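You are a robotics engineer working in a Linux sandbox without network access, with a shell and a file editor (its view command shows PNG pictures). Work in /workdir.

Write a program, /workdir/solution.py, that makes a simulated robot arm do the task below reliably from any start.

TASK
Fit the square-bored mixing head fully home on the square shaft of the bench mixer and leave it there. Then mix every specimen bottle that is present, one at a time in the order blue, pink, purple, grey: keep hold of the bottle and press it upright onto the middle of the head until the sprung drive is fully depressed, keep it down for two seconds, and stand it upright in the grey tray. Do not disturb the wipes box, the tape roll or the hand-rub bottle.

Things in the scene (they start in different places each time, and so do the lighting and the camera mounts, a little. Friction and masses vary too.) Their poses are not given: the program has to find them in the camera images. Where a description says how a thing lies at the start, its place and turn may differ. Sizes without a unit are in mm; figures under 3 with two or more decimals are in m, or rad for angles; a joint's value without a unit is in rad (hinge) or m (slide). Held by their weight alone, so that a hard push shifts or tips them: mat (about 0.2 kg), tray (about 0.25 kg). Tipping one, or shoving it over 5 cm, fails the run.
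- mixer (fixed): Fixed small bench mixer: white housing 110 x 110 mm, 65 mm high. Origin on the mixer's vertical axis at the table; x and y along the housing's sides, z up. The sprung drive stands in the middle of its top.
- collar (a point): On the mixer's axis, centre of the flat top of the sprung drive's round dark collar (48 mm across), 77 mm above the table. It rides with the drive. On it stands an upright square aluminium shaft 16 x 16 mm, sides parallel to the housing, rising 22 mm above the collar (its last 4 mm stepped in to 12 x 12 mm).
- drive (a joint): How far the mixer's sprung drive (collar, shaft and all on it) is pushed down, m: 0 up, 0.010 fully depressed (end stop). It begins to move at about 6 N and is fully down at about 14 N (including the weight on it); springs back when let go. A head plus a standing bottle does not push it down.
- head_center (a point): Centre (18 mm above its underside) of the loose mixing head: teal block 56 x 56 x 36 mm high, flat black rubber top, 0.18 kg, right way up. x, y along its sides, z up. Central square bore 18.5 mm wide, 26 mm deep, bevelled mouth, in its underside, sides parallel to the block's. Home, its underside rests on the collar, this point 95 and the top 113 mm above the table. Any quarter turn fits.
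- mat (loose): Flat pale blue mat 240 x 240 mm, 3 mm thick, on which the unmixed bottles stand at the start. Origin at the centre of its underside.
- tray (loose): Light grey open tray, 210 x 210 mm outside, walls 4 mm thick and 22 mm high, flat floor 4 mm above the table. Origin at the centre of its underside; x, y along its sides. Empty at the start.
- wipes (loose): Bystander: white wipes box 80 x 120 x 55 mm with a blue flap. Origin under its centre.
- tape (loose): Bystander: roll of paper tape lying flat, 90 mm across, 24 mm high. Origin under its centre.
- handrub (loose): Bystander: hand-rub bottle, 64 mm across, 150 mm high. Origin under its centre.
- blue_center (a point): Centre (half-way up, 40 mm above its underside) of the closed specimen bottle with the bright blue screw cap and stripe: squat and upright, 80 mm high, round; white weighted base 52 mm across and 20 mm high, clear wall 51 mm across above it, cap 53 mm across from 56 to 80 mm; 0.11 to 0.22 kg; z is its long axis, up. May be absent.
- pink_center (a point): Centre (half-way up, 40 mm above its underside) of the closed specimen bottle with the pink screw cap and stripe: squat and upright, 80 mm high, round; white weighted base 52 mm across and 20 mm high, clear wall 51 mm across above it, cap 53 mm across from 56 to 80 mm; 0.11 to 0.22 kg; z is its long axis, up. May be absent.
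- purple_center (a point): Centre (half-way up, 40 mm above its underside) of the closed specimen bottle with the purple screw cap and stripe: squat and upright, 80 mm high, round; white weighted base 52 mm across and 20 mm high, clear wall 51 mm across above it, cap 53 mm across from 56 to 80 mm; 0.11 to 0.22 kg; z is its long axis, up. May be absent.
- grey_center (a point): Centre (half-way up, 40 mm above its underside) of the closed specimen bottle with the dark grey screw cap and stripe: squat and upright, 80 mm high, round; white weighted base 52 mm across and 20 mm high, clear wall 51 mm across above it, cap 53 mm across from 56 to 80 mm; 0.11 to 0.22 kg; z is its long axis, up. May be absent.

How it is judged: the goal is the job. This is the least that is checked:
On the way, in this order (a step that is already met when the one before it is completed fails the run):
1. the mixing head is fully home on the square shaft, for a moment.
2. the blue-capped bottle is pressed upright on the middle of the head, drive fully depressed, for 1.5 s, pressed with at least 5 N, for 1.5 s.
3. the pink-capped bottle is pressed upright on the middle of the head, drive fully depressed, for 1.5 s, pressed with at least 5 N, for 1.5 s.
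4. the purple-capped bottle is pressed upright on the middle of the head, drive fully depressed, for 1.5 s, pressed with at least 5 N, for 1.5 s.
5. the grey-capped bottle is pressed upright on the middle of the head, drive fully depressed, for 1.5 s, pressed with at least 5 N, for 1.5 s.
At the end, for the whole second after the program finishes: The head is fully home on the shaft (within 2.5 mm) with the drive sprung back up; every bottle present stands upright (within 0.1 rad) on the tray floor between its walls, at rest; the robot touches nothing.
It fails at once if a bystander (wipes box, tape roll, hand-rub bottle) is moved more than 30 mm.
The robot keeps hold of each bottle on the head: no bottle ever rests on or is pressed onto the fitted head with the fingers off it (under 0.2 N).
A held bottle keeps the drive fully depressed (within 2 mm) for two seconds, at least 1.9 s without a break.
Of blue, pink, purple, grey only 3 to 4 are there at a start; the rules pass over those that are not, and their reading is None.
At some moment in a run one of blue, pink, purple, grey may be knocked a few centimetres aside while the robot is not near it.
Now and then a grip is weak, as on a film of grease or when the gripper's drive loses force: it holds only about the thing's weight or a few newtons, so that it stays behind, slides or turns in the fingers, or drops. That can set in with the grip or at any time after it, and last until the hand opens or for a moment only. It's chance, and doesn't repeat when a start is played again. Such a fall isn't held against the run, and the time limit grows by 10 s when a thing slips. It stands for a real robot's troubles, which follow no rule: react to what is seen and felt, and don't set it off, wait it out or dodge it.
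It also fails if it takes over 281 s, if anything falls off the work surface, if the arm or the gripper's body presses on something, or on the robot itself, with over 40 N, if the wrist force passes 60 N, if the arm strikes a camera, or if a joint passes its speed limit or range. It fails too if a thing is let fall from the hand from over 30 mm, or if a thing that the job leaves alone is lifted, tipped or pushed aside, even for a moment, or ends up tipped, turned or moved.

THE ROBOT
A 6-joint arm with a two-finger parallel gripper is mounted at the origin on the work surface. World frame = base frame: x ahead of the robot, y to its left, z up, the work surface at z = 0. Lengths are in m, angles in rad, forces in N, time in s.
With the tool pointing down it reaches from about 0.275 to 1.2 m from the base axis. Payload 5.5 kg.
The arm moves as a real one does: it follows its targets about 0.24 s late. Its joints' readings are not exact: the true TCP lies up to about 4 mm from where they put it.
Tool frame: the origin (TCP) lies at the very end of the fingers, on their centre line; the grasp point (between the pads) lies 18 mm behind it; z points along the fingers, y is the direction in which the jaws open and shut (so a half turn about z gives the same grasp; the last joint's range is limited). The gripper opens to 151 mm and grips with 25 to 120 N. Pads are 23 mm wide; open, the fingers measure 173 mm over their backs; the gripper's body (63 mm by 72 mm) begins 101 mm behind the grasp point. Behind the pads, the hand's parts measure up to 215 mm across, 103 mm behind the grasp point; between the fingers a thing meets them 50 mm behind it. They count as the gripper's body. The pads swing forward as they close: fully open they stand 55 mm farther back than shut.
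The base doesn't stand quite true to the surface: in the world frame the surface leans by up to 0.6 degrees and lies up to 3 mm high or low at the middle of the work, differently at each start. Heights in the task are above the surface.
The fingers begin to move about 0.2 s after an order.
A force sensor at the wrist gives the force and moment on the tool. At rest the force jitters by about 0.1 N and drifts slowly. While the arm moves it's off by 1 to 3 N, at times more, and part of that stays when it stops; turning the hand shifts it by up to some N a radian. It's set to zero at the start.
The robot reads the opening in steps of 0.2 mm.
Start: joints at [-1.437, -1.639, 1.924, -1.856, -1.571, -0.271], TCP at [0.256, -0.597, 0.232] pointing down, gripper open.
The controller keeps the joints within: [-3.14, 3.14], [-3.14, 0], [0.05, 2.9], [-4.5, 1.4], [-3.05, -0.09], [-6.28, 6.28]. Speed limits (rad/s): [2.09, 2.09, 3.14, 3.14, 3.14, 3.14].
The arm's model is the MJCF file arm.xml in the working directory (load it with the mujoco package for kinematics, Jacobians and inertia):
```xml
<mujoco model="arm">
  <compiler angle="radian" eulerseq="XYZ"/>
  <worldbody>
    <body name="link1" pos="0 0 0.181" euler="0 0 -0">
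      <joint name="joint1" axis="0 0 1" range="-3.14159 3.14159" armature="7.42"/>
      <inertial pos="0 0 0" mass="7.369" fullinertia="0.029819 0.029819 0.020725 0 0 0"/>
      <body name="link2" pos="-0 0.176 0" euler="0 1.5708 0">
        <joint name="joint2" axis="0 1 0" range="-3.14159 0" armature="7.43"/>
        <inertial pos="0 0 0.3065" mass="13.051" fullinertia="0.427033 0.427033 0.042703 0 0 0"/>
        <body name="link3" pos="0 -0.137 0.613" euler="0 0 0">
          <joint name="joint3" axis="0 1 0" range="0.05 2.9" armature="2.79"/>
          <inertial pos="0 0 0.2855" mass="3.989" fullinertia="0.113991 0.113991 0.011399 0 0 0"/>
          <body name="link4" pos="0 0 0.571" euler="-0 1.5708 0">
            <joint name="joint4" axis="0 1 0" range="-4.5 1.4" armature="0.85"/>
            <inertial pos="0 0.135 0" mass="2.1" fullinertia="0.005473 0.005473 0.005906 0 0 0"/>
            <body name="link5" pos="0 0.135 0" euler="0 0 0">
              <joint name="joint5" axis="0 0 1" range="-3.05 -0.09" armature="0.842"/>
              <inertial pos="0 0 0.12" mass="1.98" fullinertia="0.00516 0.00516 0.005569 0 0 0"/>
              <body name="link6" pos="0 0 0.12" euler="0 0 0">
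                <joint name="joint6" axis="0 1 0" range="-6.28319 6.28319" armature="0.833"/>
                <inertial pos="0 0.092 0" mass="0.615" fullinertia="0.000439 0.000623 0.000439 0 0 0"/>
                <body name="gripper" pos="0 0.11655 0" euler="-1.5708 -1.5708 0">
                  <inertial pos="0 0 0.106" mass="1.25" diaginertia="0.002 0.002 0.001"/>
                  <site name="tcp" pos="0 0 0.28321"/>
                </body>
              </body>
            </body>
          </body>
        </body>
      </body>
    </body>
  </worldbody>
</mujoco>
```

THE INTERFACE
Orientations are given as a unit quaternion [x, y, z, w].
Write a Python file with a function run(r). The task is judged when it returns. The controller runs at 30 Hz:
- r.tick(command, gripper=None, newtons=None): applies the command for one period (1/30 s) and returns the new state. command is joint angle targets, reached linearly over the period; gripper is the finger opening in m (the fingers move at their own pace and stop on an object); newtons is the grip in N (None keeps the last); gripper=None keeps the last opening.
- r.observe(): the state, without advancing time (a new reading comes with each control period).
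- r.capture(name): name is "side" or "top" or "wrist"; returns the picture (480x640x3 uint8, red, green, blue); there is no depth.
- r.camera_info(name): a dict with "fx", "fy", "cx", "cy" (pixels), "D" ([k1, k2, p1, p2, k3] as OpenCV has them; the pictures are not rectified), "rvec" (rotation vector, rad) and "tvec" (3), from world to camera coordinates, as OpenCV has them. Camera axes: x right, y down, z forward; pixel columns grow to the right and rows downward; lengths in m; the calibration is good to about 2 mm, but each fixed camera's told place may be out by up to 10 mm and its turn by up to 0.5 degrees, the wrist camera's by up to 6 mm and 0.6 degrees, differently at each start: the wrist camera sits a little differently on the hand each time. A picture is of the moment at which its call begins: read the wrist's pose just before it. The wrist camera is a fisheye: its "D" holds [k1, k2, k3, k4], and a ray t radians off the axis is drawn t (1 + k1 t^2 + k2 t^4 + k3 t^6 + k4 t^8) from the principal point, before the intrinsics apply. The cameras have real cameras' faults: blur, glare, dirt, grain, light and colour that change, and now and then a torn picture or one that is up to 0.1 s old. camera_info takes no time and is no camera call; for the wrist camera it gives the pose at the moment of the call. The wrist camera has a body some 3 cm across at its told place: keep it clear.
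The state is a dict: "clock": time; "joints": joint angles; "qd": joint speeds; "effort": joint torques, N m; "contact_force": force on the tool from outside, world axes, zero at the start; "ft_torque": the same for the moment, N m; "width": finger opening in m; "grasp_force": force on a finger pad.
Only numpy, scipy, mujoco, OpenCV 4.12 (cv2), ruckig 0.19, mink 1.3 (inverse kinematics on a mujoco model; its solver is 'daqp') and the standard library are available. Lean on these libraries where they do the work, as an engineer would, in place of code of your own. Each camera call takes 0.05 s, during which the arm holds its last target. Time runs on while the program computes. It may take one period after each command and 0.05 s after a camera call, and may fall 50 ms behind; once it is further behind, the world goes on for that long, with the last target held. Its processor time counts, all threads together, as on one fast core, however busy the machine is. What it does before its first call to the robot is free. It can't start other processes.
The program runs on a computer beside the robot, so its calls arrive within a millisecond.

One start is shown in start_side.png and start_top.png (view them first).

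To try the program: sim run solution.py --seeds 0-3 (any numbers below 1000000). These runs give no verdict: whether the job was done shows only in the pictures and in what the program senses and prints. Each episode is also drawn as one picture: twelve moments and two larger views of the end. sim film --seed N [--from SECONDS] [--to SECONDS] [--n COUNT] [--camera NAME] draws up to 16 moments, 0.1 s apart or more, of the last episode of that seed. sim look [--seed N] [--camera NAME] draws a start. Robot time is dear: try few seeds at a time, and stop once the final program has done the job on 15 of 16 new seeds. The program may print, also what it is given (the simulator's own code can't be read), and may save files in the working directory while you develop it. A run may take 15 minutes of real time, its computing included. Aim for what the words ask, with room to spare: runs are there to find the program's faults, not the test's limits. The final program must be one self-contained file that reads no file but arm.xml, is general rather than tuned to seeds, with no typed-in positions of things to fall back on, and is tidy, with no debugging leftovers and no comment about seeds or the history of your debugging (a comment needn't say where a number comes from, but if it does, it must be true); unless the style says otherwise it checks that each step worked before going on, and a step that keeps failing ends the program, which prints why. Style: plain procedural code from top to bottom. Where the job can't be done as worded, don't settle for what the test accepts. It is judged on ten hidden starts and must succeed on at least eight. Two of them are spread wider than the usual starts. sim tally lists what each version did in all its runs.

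View /workdir/start_side.png

View /workdir/start_top.png

```bash
cd /workdir; ls -la; cat arm.xml | head -5; sim --help; nproc; python -V
```

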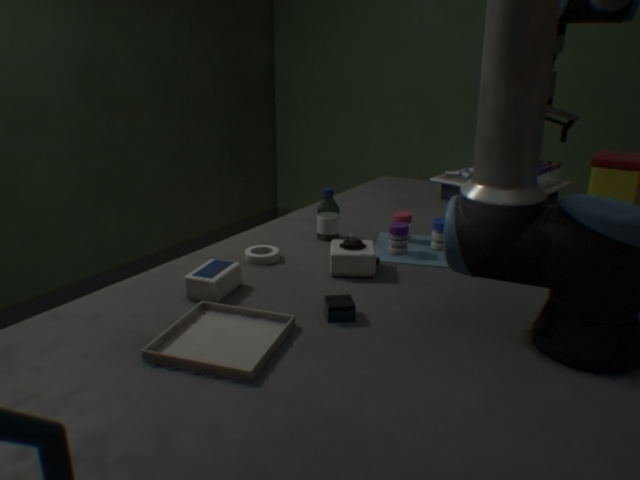

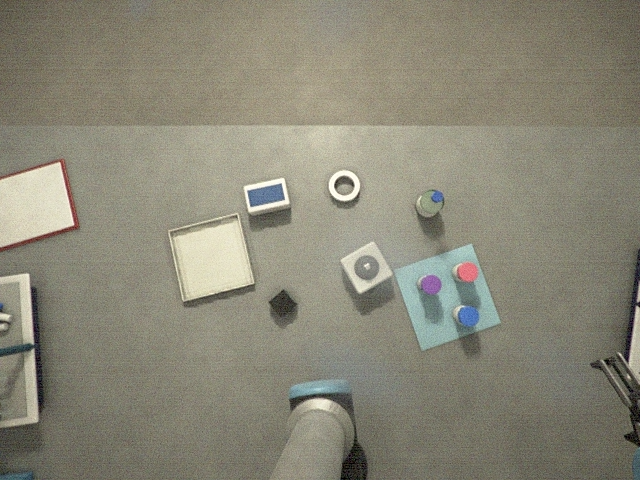

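```text
total 892
drwxr-xr-x  3 agent agent   4096 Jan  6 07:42 .
drwxr-xr-x 23 root  root    4096 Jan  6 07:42 ..
-rw-r--r--  1 agent agent   1917 Jan  1  1970 arm.xml
drwxr-xr-x  2 agent agent   4096 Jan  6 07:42 pics
-rw-r--r--  1 agent agent 273900 Jan  1  1970 start_side.png
-rw-r--r--  1 agent agent 620968 Jan  1  1970 start_top.png
<mujoco model="arm">
  <compiler angle="radian" eulerseq="XYZ"/>
  <worldbody>
    <body name="link1" pos="0 0 0.181" euler="0 0 -0">
      <joint name="joint1" axis="0 0 1" range="-3.14159 3.14159" armature="7.42"/>
usage: sim [-h] {run,look,film,tally} ...

positional arguments:
  {run,look,film,tally}

options:
  -h, --help            show this help message and exit
4
Python 3.13.15
```

```bash
cd /workdir; for c in run look film tally; do sim $c --help; done; ls pics; for s in 1 2 3 4 5 6; do sim look --seed $s --camera top; done; sim look --seed 1 --camera wrist
```

```text
usage: sim run [-h] [--seeds SEEDS] [--film] program

positional arguments:
  program

options:
  -h, --help     show this help message and exit
  --seeds SEEDS
  --film
usage: sim look [-h] [--seed SEED] [--camera CAMERA]

options:
  -h, --help       show this help message and exit
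  --seed SEED
  --camera CAMERA
usage: sim film [-h] [--seed SEED] [--from START] [--to STOP] [--n N]
                [--camera CAMERA]

options:
  -h, --help       show this help message and exit
  --seed SEED
  --from START
  --to STOP
  --n N
  --camera CAMERA
usage: sim tally [-h] [program]

positional arguments:
  program

options:
  -h, --help  show this help message and exit
picture: /workdir/pics/look_1.png
picture: /workdir/pics/look_2.png
picture: /workdir/pics/look_3.png
picture: /workdir/pics/look_4.png
picture: /workdir/pics/look_5.png
picture: /workdir/pics/look_6.png
picture: /workdir/pics/look_7.png
```

```bash
cd /workdir; for s in 7 8 9 10 11 12; do sim look --seed $s --camera top; done; python -c "
import cv2,numpy as np
im=[cv2.imread(f'pics/look_{i}.png') for i in [1,2,3,4,5,6,8,9,10,11,12,13]]
print(im[0].shape)
cv2.imwrite('m1.png',np.vstack([np.hstack(im[:3]),np.hstack(im[3:6])]))
cv2.imwrite('m2.png',np.vstack([np.hstack(im[6:9]),np.hstack(im[9:12])]))"
```

View /workdir/m1.png

View /workdir/m2.png

View /workdir/pics/look_7.png

```text
picture: /workdir/pics/look_8.png
picture: /workdir/pics/look_9.png
picture: /workdir/pics/look_10.png
picture: /workdir/pics/look_11.png
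picture: /workdir/pics/look_12.png
picture: /workdir/pics/look_13.png
(480, 640, 3)
```

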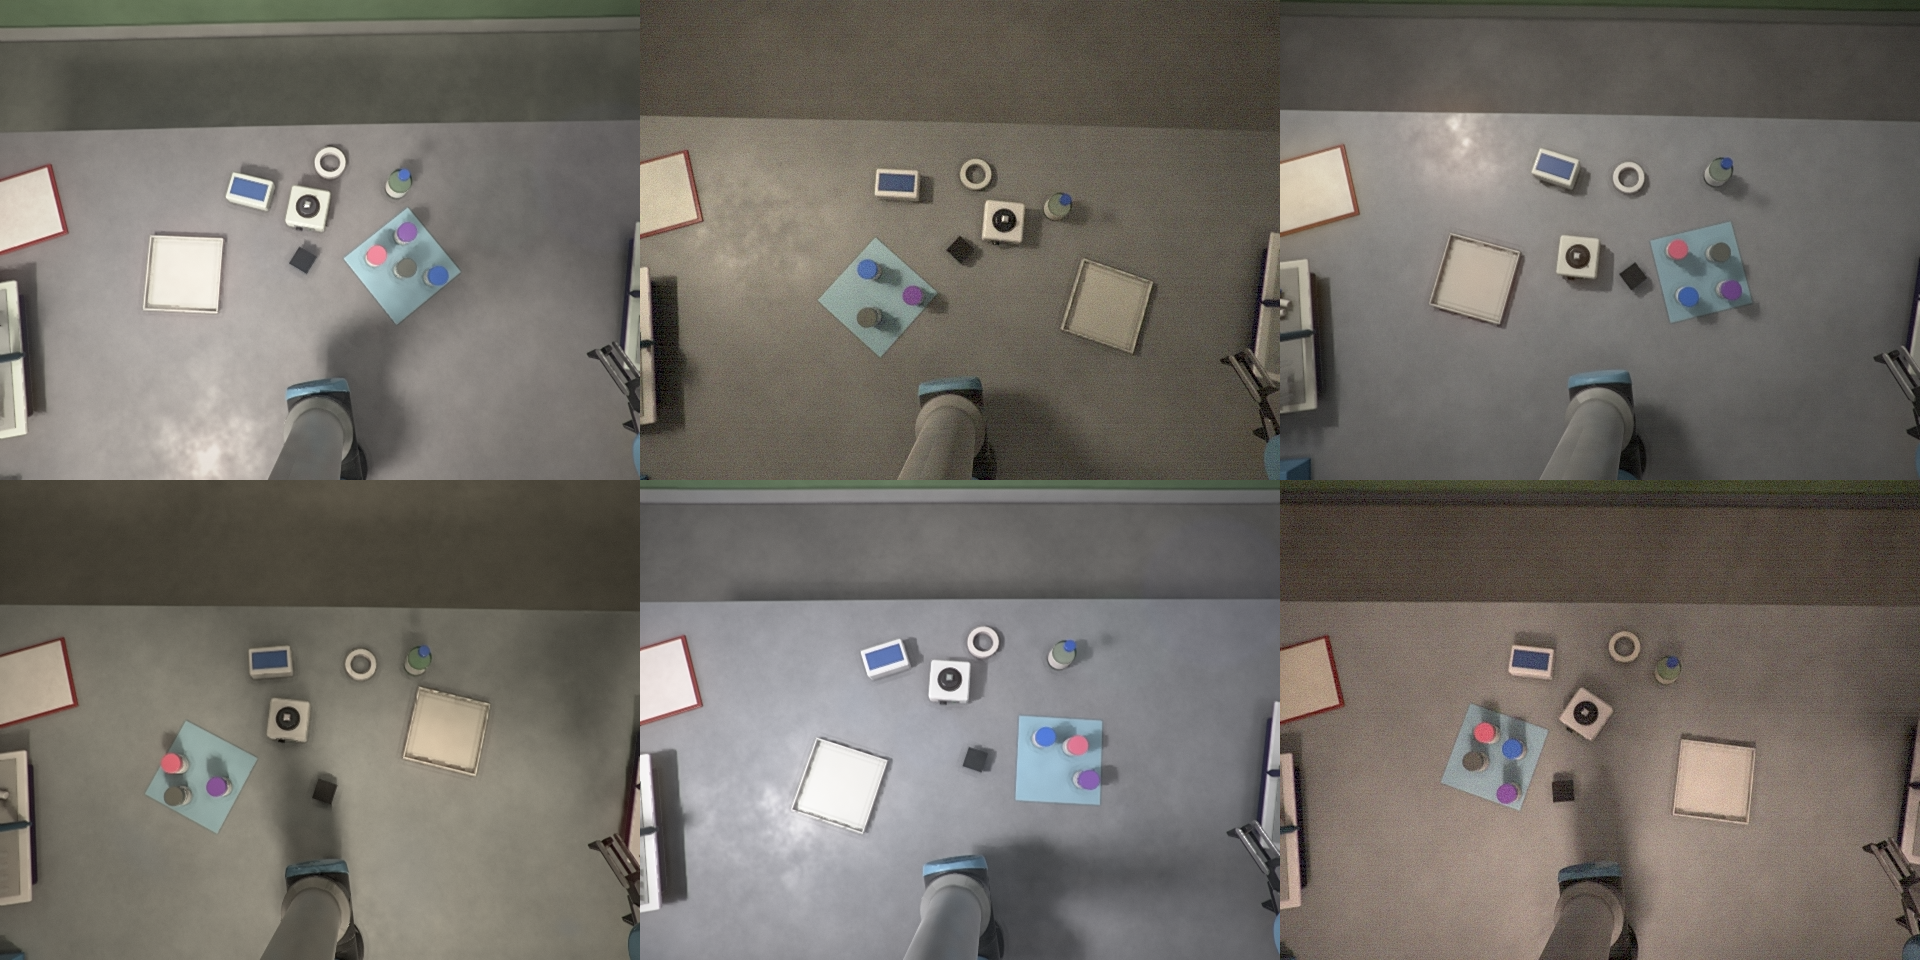

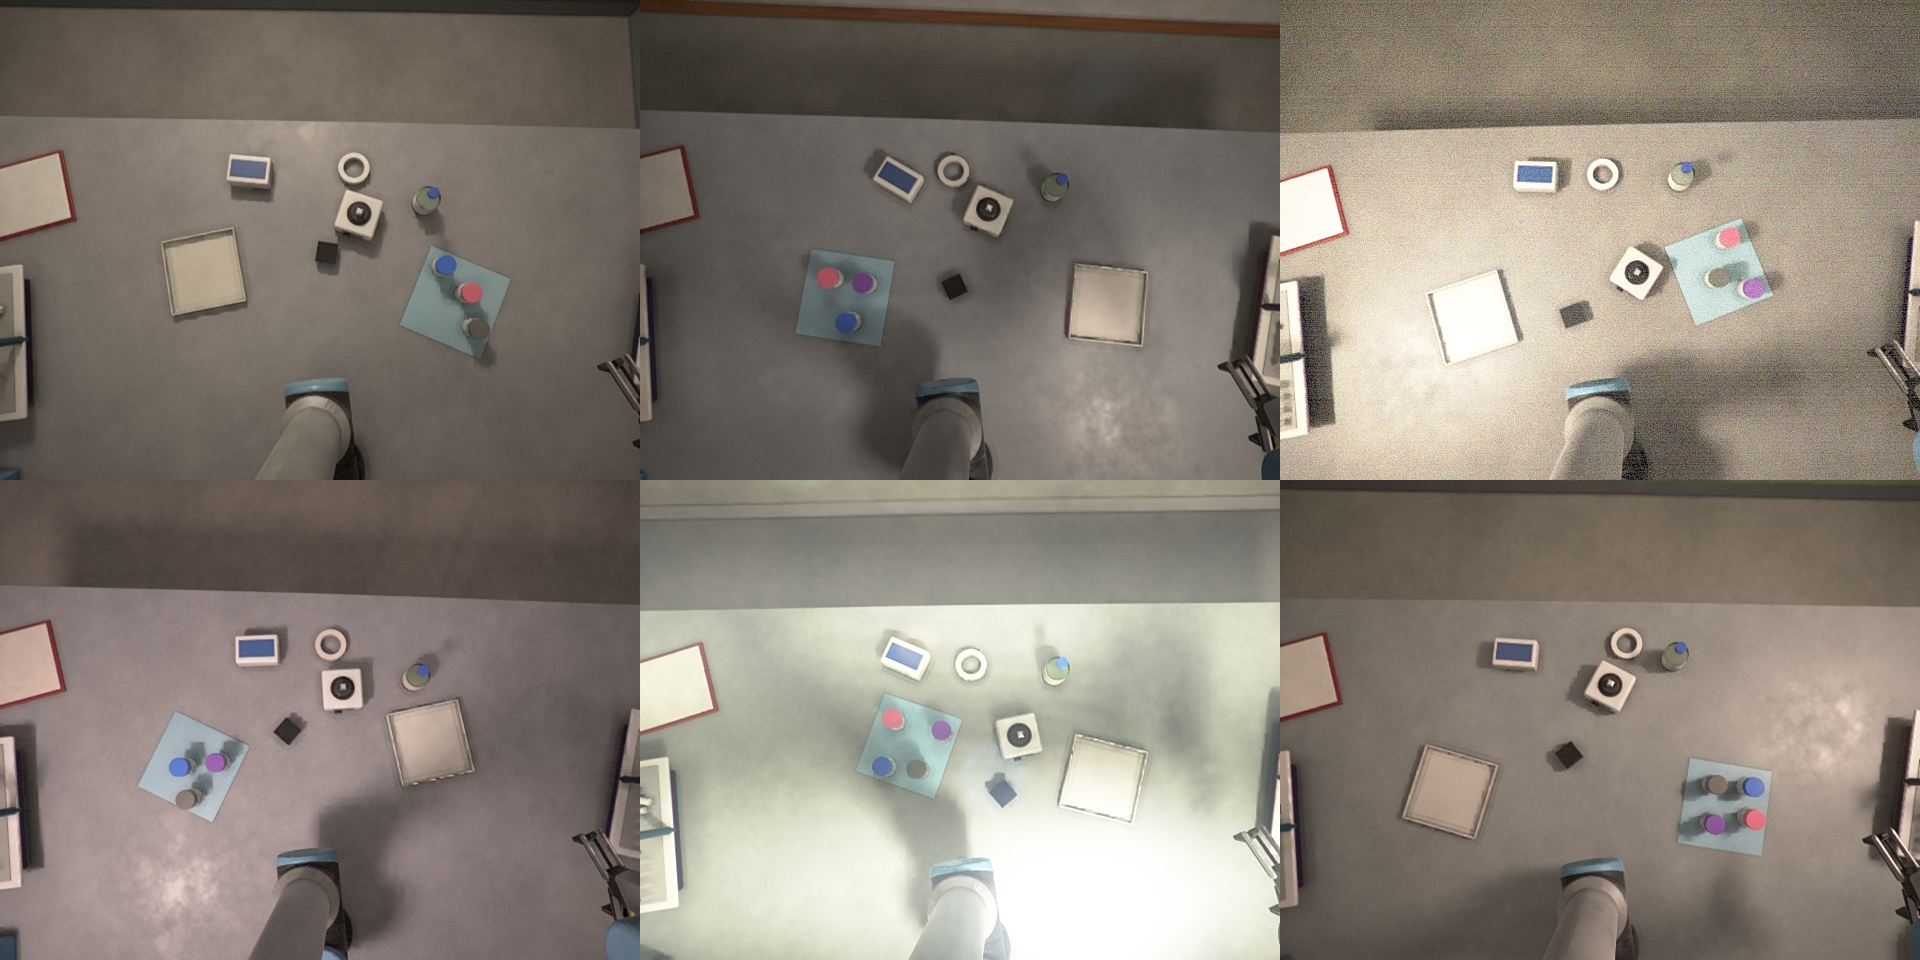

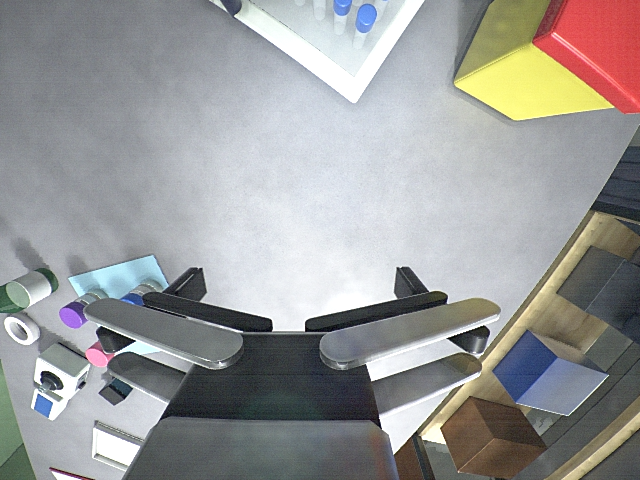

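```bash
cd /workdir; mkdir -p data; cat > probe0.py <<'E'
import numpy as np, pickle, mujoco, cv2, time, os
def run(r):
    s=r.observe()
    d={'s':s,'info':{n:r.camera_info(n) for n in ['top','side','wrist']}}
    d['top']=[r.capture('top') for _ in range(6)]
    d['side']=[r.capture('side') for _ in range(3)]
    d['wrist']=[r.capture('wrist') for _ in range(2)]
    print(s); print(d['info']); print(r.observe()['clock'])
    m=mujoco.MjModel.from_xml_path('arm.xml'); dd=mujoco.MjData(m); dd.qpos[:]=s['joints']; mujoco.mj_kinematics(m,dd)
    R=dd.site_xmat[0].reshape(3,3); p=dd.site_xpos[0]
    i=d['info']['wrist']; Rc=cv2.Rodrigues(np.array(i['rvec']))[0]; c=-Rc.T@np.array(i['tvec'])
    print(p,R); print('cam in tool',R.T@(c-p)); print(R.T@Rc.T)
    pickle.dump(d,open('data/start_%d.pkl'%int(time.time()*1000),'wb'))
E
sim run probe0.py --seeds 1-2; ls data
```

```text
seed 1: ran (1.85 s)
  peaks (forces smoothed over 0.04 s; joint_speed as a share of its limit): {'wrist_N': 0.04, 'joint_speed': 0.0}
  printed:
    {'clock': 0.0, 'joints': array([-1.43699903, -1.6386972 ,  1.92420097, -1.85630386, -1.57079756,
           -0.27099715]), 'qd': array([-0.00033687,  0.00095994, -0.00313085, -0.00023331,  0.00383131,
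            0.00250992]), 'effort': array([ 3.60351795e-01, -4.06725424e+01, -4.71616385e+01, -4.54734848e+00,
            6.29114103e-02,  2.96196678e-02]), 'contact_force': array([0., 0., 0.]), 'ft_torque': array([0.00754456, 0.00502942, 0.00284287]), 'grasp_force': 0.0, 'width': 0.150715}
    {'top': {'fx': 431.4, 'fy': 430.9333333333333, 'cx': 329.1466666666667, 'cy': 240.1, 'D': array([-5.457e-02,  6.415e-02,  2.800e-04, -1.000e-05, -2.073e-02]), 'rvec': array([ 2.13525178, -2.17951181,  0.12788768]), 'tvec': array([0.0188927 , 0.60753916, 1.16302852])}, 'side': {'fx': 535.28, 'fy': 535.28, 'cx': 319.5, 'cy': 239.5, 'D': array([0., 0., 0., 0., 0.]), 'rvec': array([ 0.65196877, -2.24888128,  1.55177581]), 'tvec': array([0.51297072, 0.17706088, 0.98513724])}, 'wrist': {'fx': 237.05, 'fy': 237.6, 'cx': 319.5, 'cy': 239.5, 'D': array([0.3497, 0.0012, 0.    , 0.    ]), 'rvec': array([-0.60707084,  2.96899266,  0.51026728]), 'tvec': array([-0.01183356,  0.5461891 ,  0.67666116])}}
    0.55
    [ 0.25599019 -0.59748645  0.2320082 ] [[ 3.93833201e-01 -9.19181924e-01 -5.07912757e-06]
     [-9.19181924e-01 -3.93833201e-01  1.93022603e-06]
     [-3.77455795e-06  3.90845516e-06 -1.00000000e+00]]
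    cam in tool [ 0.09078915  0.01251828 -0.22338447]
    [[-1.31208129e-03 -9.42577650e-01 -3.33984508e-01]
     [ 9.99998953e-01 -1.44057968e-03  1.37067109e-04]
     [-6.10327687e-04 -3.33983978e-01  9.42578554e-01]]
seed 2: ran (1.85 s)
  peaks (forces smoothed over 0.04 s; joint_speed as a share of its limit): {'wrist_N': 0.04, 'joint_speed': 0.0}
  printed:
    {'clock': 0.0, 'joints': array([-1.43699113, -1.63869698,  1.92420467, -1.85629892, -1.57080371,
           -0.27099243]), 'qd': array([-0.00174044, -0.00163155,  0.00208878,  0.00140081,  0.00153601,
           -0.00251736]), 'effort': array([-2.99826046e-01, -4.01881875e+01, -4.72763732e+01, -4.57214691e+00,
           -3.61277730e-03, -2.27639454e-02]), 'contact_force': array([0., 0., 0.]), 'ft_torque': array([-0.00011582,  0.00109606,  0.00082653]), 'grasp_force': 0.0, 'width': 0.150715}
    {'top': {'fx': 431.4, 'fy': 430.9333333333333, 'cx': 329.1466666666667, 'cy': 240.1, 'D': array([-5.457e-02,  6.415e-02,  2.800e-04, -1.000e-05, -2.073e-02]), 'rvec': array([ 2.17692079, -2.149635  ,  0.15869402]), 'tvec': array([-0.01875555,  0.61972481,  1.1676839 ])}, 'side': {'fx': 535.28, 'fy': 535.28, 'cx': 319.5, 'cy': 239.5, 'D': array([0., 0., 0., 0., 0.]), 'rvec': array([ 0.67607773, -2.25102784,  1.54242597]), 'tvec': array([0.51442646, 0.19468815, 0.99545453])}, 'wrist': {'fx': 237.05, 'fy': 237.6, 'cx': 319.5, 'cy': 239.5, 'D': array([0.3497, 0.0012, 0.    , 0.    ]), 'rvec': array([-0.60707099,  2.96899275,  0.51026699]), 'tvec': array([-0.01183083,  0.5461941 ,  0.67665758])}}
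    0.55
    [ 0.25599194 -0.59748075  0.23200499] [[ 3.93836133e-01 -9.19180668e-01 -1.23523030e-05]
     [-9.19180668e-01 -3.93836133e-01  9.89476426e-06]
     [-1.39598593e-05  7.45708240e-06 -1.00000000e+00]]
    cam in tool [ 0.09079481  0.01252045 -0.22338366]
    [[-1.31520547e-03 -9.42581118e-01 -3.33974709e-01]
     [ 9.99998951e-01 -1.44232073e-03  1.32645352e-04]
     [-6.06727649e-04 -3.33974184e-01  9.42582026e-01]]
2 run
start_1799221539971.pkl
start_1799221540389.pkl
```

```bash
cd /workdir; for s in $(seq 13 36); do sim look --seed $s --camera top >/dev/null; done; ls pics | wc -l
cat > vis.py <<'E'
import math
import cv2
import numpy as np
cv2.setNumThreads(1)

def make_view(image, info, fisheye):
    return dict(image=image, fisheye=fisheye, D=np.array(info["D"], float),
                K=np.array([[info["fx"], 0, info["cx"]], [0, info["fy"], info["cy"]], [0, 0, 1]]),
                R=cv2.Rodrigues(np.array(info["rvec"], float))[0], t=np.array(info["tvec"], float))

def project(view, points):
    c = points.reshape(-1, 3) @ view["R"].T + view["t"]
    D = view["D"]
    if view["fisheye"]:
        rho = np.maximum(np.hypot(c[:, 0], c[:, 1]), 1e-9)
        t = np.arctan2(rho, c[:, 2])
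        uv = c[:, :2] * (t * np.polyval([*D[::-1], 1], t * t) / rho)[:, None]
    else:
        uv = c[:, :2] / c[:, 2:]
        uv = uv * np.polyval([D[4], D[1], D[0], 1], (uv ** 2).sum(1))[:, None]
    return (uv * np.diag(view["K"])[:2] + view["K"][:2, 2]).reshape(*points.shape[:-1], 2)

def sample(image, uv):
    uv = uv.astype(np.float32)
    return cv2.remap(image, uv[..., 0], uv[..., 1], cv2.INTER_LINEAR, borderMode=cv2.BORDER_REPLICATE)

def plan_view(view, centre, half, z, step):
    xs, ys = (c + np.arange(-round(h / step), round(h / step) + 1) * step for c, h in zip(centre, half))
    grid = np.stack([*np.meshgrid(xs, ys), np.full((len(ys), len(xs)), z)], -1)
    return sample(view["image"], project(view, grid)), grid

def square_scores(feature, side, band, turn_step=6):
    best = np.full(feature.shape, -np.inf, np.float32); best_yaw = np.zeros(feature.shape, np.float32)
    n = int(side * 0.75 + band + 2)
    X, Y = np.meshgrid(np.arange(-n, n + 1), np.arange(-n, n + 1))
    for yaw in np.radians(np.arange(0, 90, turn_step)):
        sides = []
        for a in yaw + np.arange(4) * math.pi / 2:
            u = X * math.cos(a) + Y * math.sin(a) - side / 2; v = -X * math.sin(a) + Y * math.cos(a)
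            k = (-u * np.exp(-(u / band) ** 2) * (np.abs(v) < 0.42 * side)).astype(np.float32)
            k[k > 0] /= k[k > 0].sum(); k[k < 0] /= -k[k < 0].sum()
            sides.append(cv2.filter2D(feature, -1, k))
        s = 0.5 * (np.min(sides, 0) + np.mean(sides, 0))
        best_yaw[s > best] = yaw; best = np.maximum(best, s)
    return best, best_yaw
E
cat > t1.py <<'E'
from vis import *
import pickle,glob,time
d=pickle.load(open(sorted(glob.glob('data/start*'))[0],'rb'))
for n in ['top','side']:
    v=make_view(None,d['info'][n],False); print(-v['R'].T@v['t'])
v=make_view(d['wrist'][0],d['info']['wrist'],True)
import mujoco
m=mujoco.MjModel.from_xml_path('arm.xml'); dd=mujoco.MjData(m); dd.qpos[:]=d['s']['joints']; mujoco.mj_kinematics(m,dd)
R=dd.site_xmat[0].reshape(3,3); p=dd.site_xpos[0]
print(project(v,p+np.array([[.0115,.0755,-.055],[.0115,-.0755,-.055],[-.0115,.0755,-.055],[0,0,0]])@R.T))
cv2.imwrite('a.png',cv2.resize(d['wrist'][0][220:400,60:540,::-1],None,fx=3,fy=3,interpolation=cv2.INTER_CUBIC))
im=[cv2.imread(f'pics/look_{i}.png')[100:420,80:560] for i in range(14,38)]
cv2.imwrite('m1.png',np.vstack([np.hstack(im[i:i+4]) for i in range(0,24,4)]))
E
python t1.py
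```

View /workdir/m1.png

```text
37
[0.46503583 0.00978385 1.23755495]
[-0.04708412  0.99892394  0.54166579]
[[400.11428292 263.12545029]
 [207.11255544 263.34696969]
 [396.91113883 288.87108222]
 [307.16179946 250.34629813]]
```

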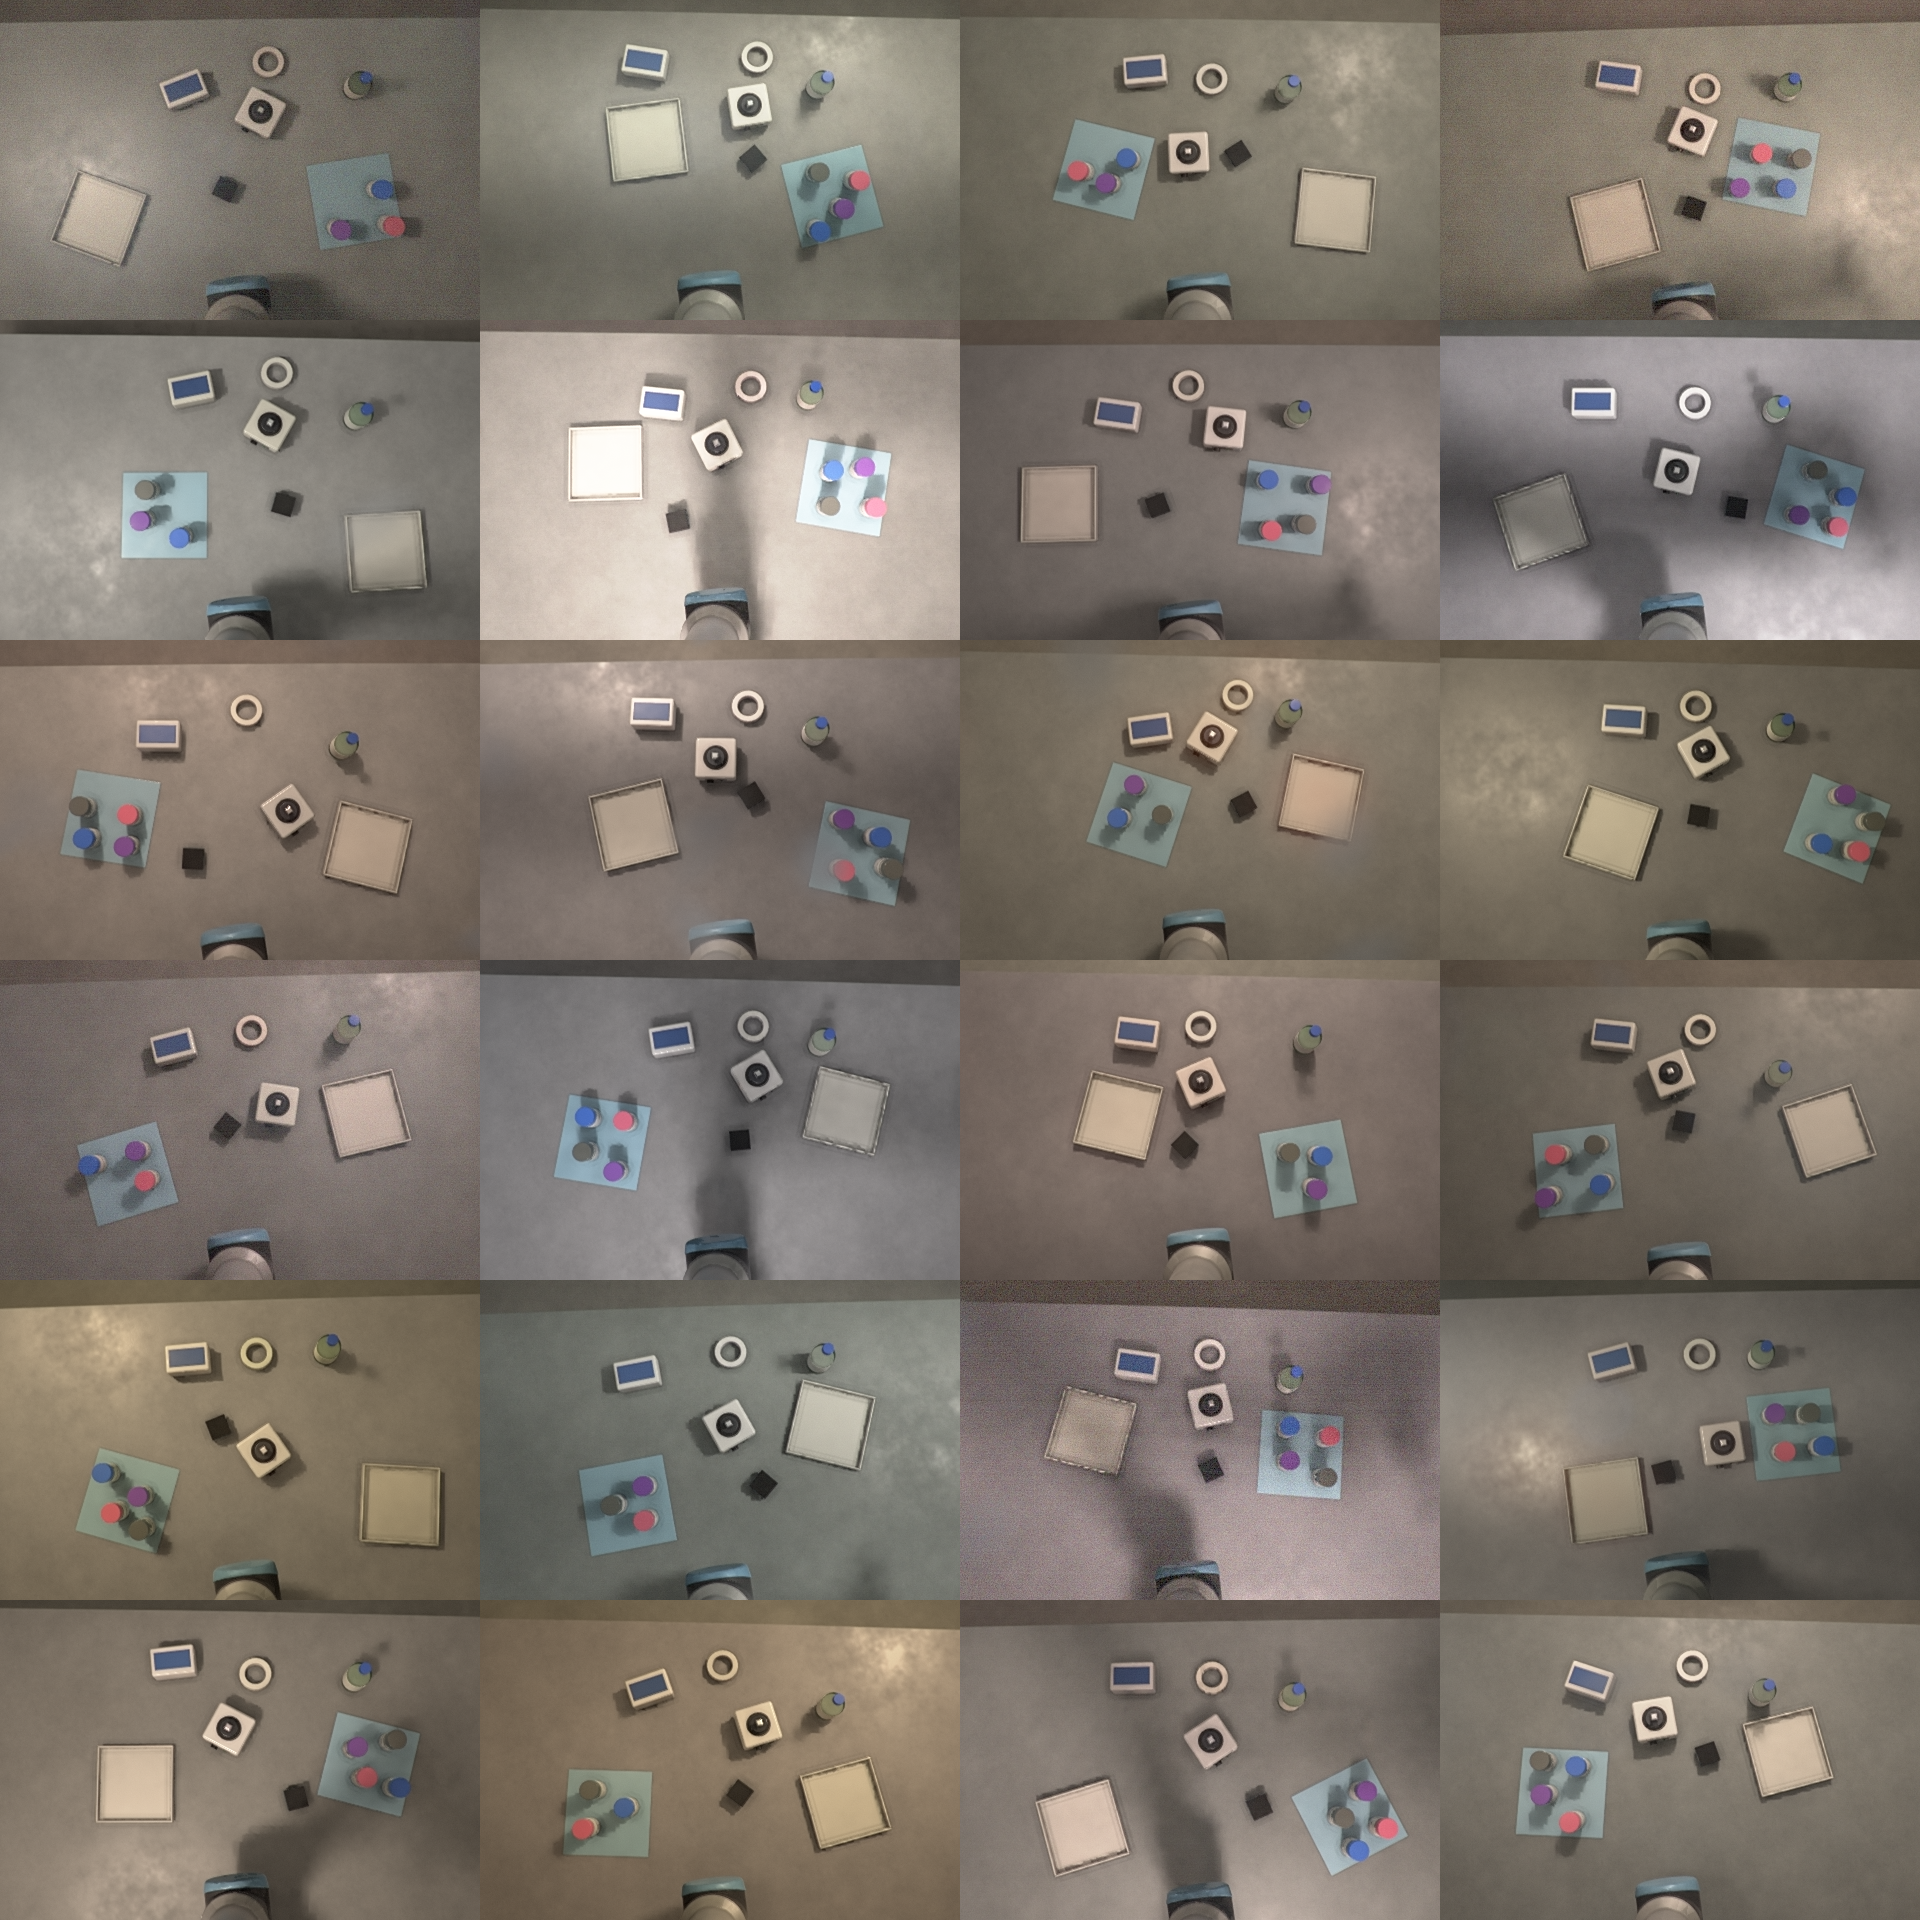

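```bash
cd /workdir; cat >> vis.py <<'E'

def features(image):
    """Log brightness and two chroma channels, with the bench taken as grey."""
    log = np.log(image.astype(np.float32) + 12)
    log -= np.median(log[::4, ::4].reshape(-1, 3), 0)
    return log

def peak(score, grid):
    i = np.unravel_index(np.argmax(score), score.shape)
    return grid[i][:2].copy(), i

def disc_scores(log, radius, band):
    """Edge strength round a circle: the weaker half of 12 sectors counts"""
    n = int(radius + 3 * band)
    X, Y = np.meshgrid(np.arange(-n, n + 1), np.arange(-n, n + 1))
    u = np.hypot(X, Y) - radius
    out = []
    for a in np.arange(8) * math.pi / 4:
        k = (-u * np.exp(-(u / band) ** 2) * (X * math.cos(a) + Y * math.sin(a) > 0.9 * np.hypot(X, Y))).astype(np.float32)
        k[k > 0] /= k[k > 0].sum(); k[k < 0] /= -k[k < 0].sum()
        out.append(cv2.filter2D(log, -1, k))
    return np.array(out)

def survey(view):
    C,H,S=(0.58,0),(0.36,0.64),0.004
    res={}
    def plan(z):
        im,g=plan_view(view,C,H,z,S); return features(im),g
    def away(g,p,d): return np.linalg.norm(g[...,:2]-p,axis=-1)>d
    f,g=plan(0.003)
    s,y=square_scores(f[...,1]*.5+f[...,2]*.5-f[...,0],0.24/S,2.5); p,i=peak(s,g); res['mat']=(p,y[i],s[i],s[away(g,p,.15)].max())
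    f,g=plan(0.015)
    s,y=square_scores(f.mean(-1),0.2/S,4); s[~away(g,res['mat'][0],.2)]=-9; p,i=peak(s,g); res['tray']=(p,y[i],s[i],s[away(g,p,.15)].max())
    f,g=plan(0.065); L=f.mean(-1)
    s,y=square_scores(L,0.11/S,2); d=-disc_scores(L,0.033/S,2).max(0); s=np.minimum(s,d)
    p,i=peak(s,g); res['mixer']=(p,y[i],s[i],s[away(g,p,.06)].max())
    f,g=plan(0.036); L=f.mean(-1)
    s,y=square_scores(-L,0.056/S,2,10)
    s=np.minimum(s,-cv2.blur(f.max(-1),(9,9)))
    s[~(away(g,res['mat'][0],.14)&away(g,res['mixer'][0],.08))]=-9
    p,i=peak(s,g); res['head']=(p,y[i],s[i],s[away(g,p,.06)].max())
    return res
E
cat > t2.py <<'E'
from vis import *
import pickle,glob,time
d=pickle.load(open(sorted(glob.glob('data/start*'))[0],'rb'))
out=[]
for fn in ['start_top.png']+[f'pics/look_{i}.png' for i in range(1,38) if i!=7]:
    im=cv2.imread(fn); v=make_view(cv2.GaussianBlur(im[...,::-1],(0,0),0.8),d['info']['top'],False)
    t=time.time(); r=survey(v); t=time.time()-t
    print(fn,'%.2f'%t,' '.join('%s %.2f/%.2f'%(k,x[2],x[3]) for k,x in r.items()))
    for k,(sd,z) in dict(mat=(.24,0),tray=(.21,.02),mixer=(.11,.065),head=(.056,.036)).items():
        p,y=r[k][:2]; a=y+np.pi/4+np.arange(4)*np.pi/2
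        P=np.c_[p+sd/2**.5*np.c_[np.cos(a),np.sin(a)],np.full(4,z)]
        cv2.polylines(im,[project(v,P).round().astype(np.int32)],True,(0,0,255))
    out.append(cv2.resize(im[100:400,100:540],None,fx=.7,fy=.7,interpolation=cv2.INTER_AREA))
cv2.imwrite('m1.png',np.vstack([np.hstack(out[i:i+6]) for i in range(0,36,6)]))
E
python t2.py
```

View /workdir/m1.png

```text
start_top.png 1.21 mat 0.15/0.05 tray 0.33/0.09 mixer 0.30/0.04 head 0.40/0.22
pics/look_1.png 1.27 mat 0.16/0.03 tray 0.29/0.12 mixer 0.47/0.05 head 0.38/0.24
pics/look_2.png 1.20 mat 0.16/0.04 tray 0.30/0.16 mixer 0.57/0.06 head 0.48/0.30
pics/look_3.png 1.20 mat 0.14/0.04 tray 0.25/0.11 mixer 0.43/0.07 head 0.51/0.34
pics/look_4.png 1.21 mat 0.06/0.03 tray 0.28/0.10 mixer 0.40/0.03 head 0.49/0.22
pics/look_5.png 1.18 mat 0.13/0.04 tray 0.26/0.10 mixer 0.46/0.08 head 0.34/0.28
pics/look_6.png 1.29 mat 0.15/0.07 tray 0.30/0.13 mixer 0.48/0.05 head 0.53/0.36
pics/look_8.png 1.29 mat 0.13/0.04 tray 0.28/0.11 mixer 0.48/0.07 head 0.50/0.22
pics/look_9.png 1.19 mat 0.14/0.04 tray 0.29/0.13 mixer 0.54/0.06 head 0.68/0.21
pics/look_10.png 1.14 mat 0.14/0.06 tray 0.14/0.11 mixer 0.38/0.05 head 0.30/0.23
pics/look_11.png 1.17 mat 0.13/0.05 tray 0.27/0.12 mixer 0.49/0.05 head 0.56/0.28
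pics/look_12.png 1.16 mat 0.12/0.03 tray 0.13/0.09 mixer 0.29/0.03 head 0.20/0.08
pics/look_13.png 1.17 mat 0.08/0.05 tray 0.28/0.10 mixer 0.51/0.07 head 0.59/0.28
pics/look_14.png 1.12 mat 0.12/0.03 tray 0.18/0.12 mixer 0.45/0.06 head 0.32/0.25
pics/look_15.png 1.15 mat 0.13/0.03 tray 0.27/0.21 mixer 0.40/0.03 head 0.30/0.18
pics/look_16.png 1.15 mat 0.16/0.04 tray 0.32/0.13 mixer 0.53/0.05 head 0.42/0.22
pics/look_17.png 1.14 mat 0.13/0.05 tray 0.27/0.13 mixer 0.49/0.05 head 0.56/0.25
pics/look_18.png 1.10 mat 0.14/0.04 tray 0.24/0.13 mixer 0.45/0.06 head 0.56/0.27
pics/look_19.png 1.02 mat 0.08/0.04 tray 0.21/0.09 mixer 0.43/0.04 head 0.44/0.42
pics/look_20.png 1.17 mat 0.11/0.03 tray 0.27/0.14 mixer 0.51/0.03 head 0.44/0.19
pics/look_21.png 1.08 mat 0.14/0.03 tray 0.26/0.12 mixer 0.61/0.06 head 0.63/0.16
pics/look_22.png 0.96 mat 0.13/0.06 tray 0.28/0.08 mixer 0.40/0.06 head 0.59/0.21
pics/look_23.png 1.17 mat 0.07/0.04 tray 0.35/0.15 mixer 0.56/0.05 head 0.29/0.24
pics/look_24.png 1.06 mat 0.16/0.05 tray 0.24/0.15 mixer 0.43/0.08 head 0.41/0.25
pics/look_25.png 1.19 mat 0.10/0.04 tray 0.37/0.14 mixer 0.59/0.07 head 0.49/0.27
pics/look_26.png 1.21 mat 0.16/0.03 tray 0.31/0.12 mixer 0.42/0.05 head 0.37/0.25
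pics/look_27.png 1.22 mat 0.16/0.04 tray 0.27/0.10 mixer 0.53/0.04 head 0.73/0.31
pics/look_28.png 1.21 mat 0.16/0.06 tray 0.35/0.13 mixer 0.52/0.09 head 0.40/0.36
pics/look_29.png 1.25 mat 0.13/0.05 tray 0.36/0.12 mixer 0.49/0.06 head 0.36/0.26
pics/look_30.png 1.21 mat 0.16/0.05 tray 0.28/0.15 mixer 0.50/0.06 head 0.55/0.29
pics/look_31.png 1.12 mat 0.14/0.05 tray 0.37/0.17 mixer 0.54/0.07 head 0.47/0.25
pics/look_32.png 1.04 mat 0.13/0.03 tray 0.26/0.11 mixer 0.46/0.05 head 0.50/0.19
pics/look_33.png 1.28 mat 0.15/0.03 tray 0.20/0.10 mixer 0.37/0.04 head 0.41/0.16
pics/look_34.png 1.25 mat 0.12/0.04 tray 0.35/0.13 mixer 0.57/0.03 head 0.45/0.17
pics/look_35.png 1.26 mat 0.19/0.08 tray 0.32/0.13 mixer 0.47/0.09 head 0.45/0.31
pics/look_36.png 1.18 mat 0.11/0.09 tray 0.35/0.13 mixer 0.49/0.05 head 0.40/0.18
pics/look_37.png 1.15 mat 0.09/0.04 tray 0.37/0.12 mixer 0.54/0.09 head 0.42/0.25
```

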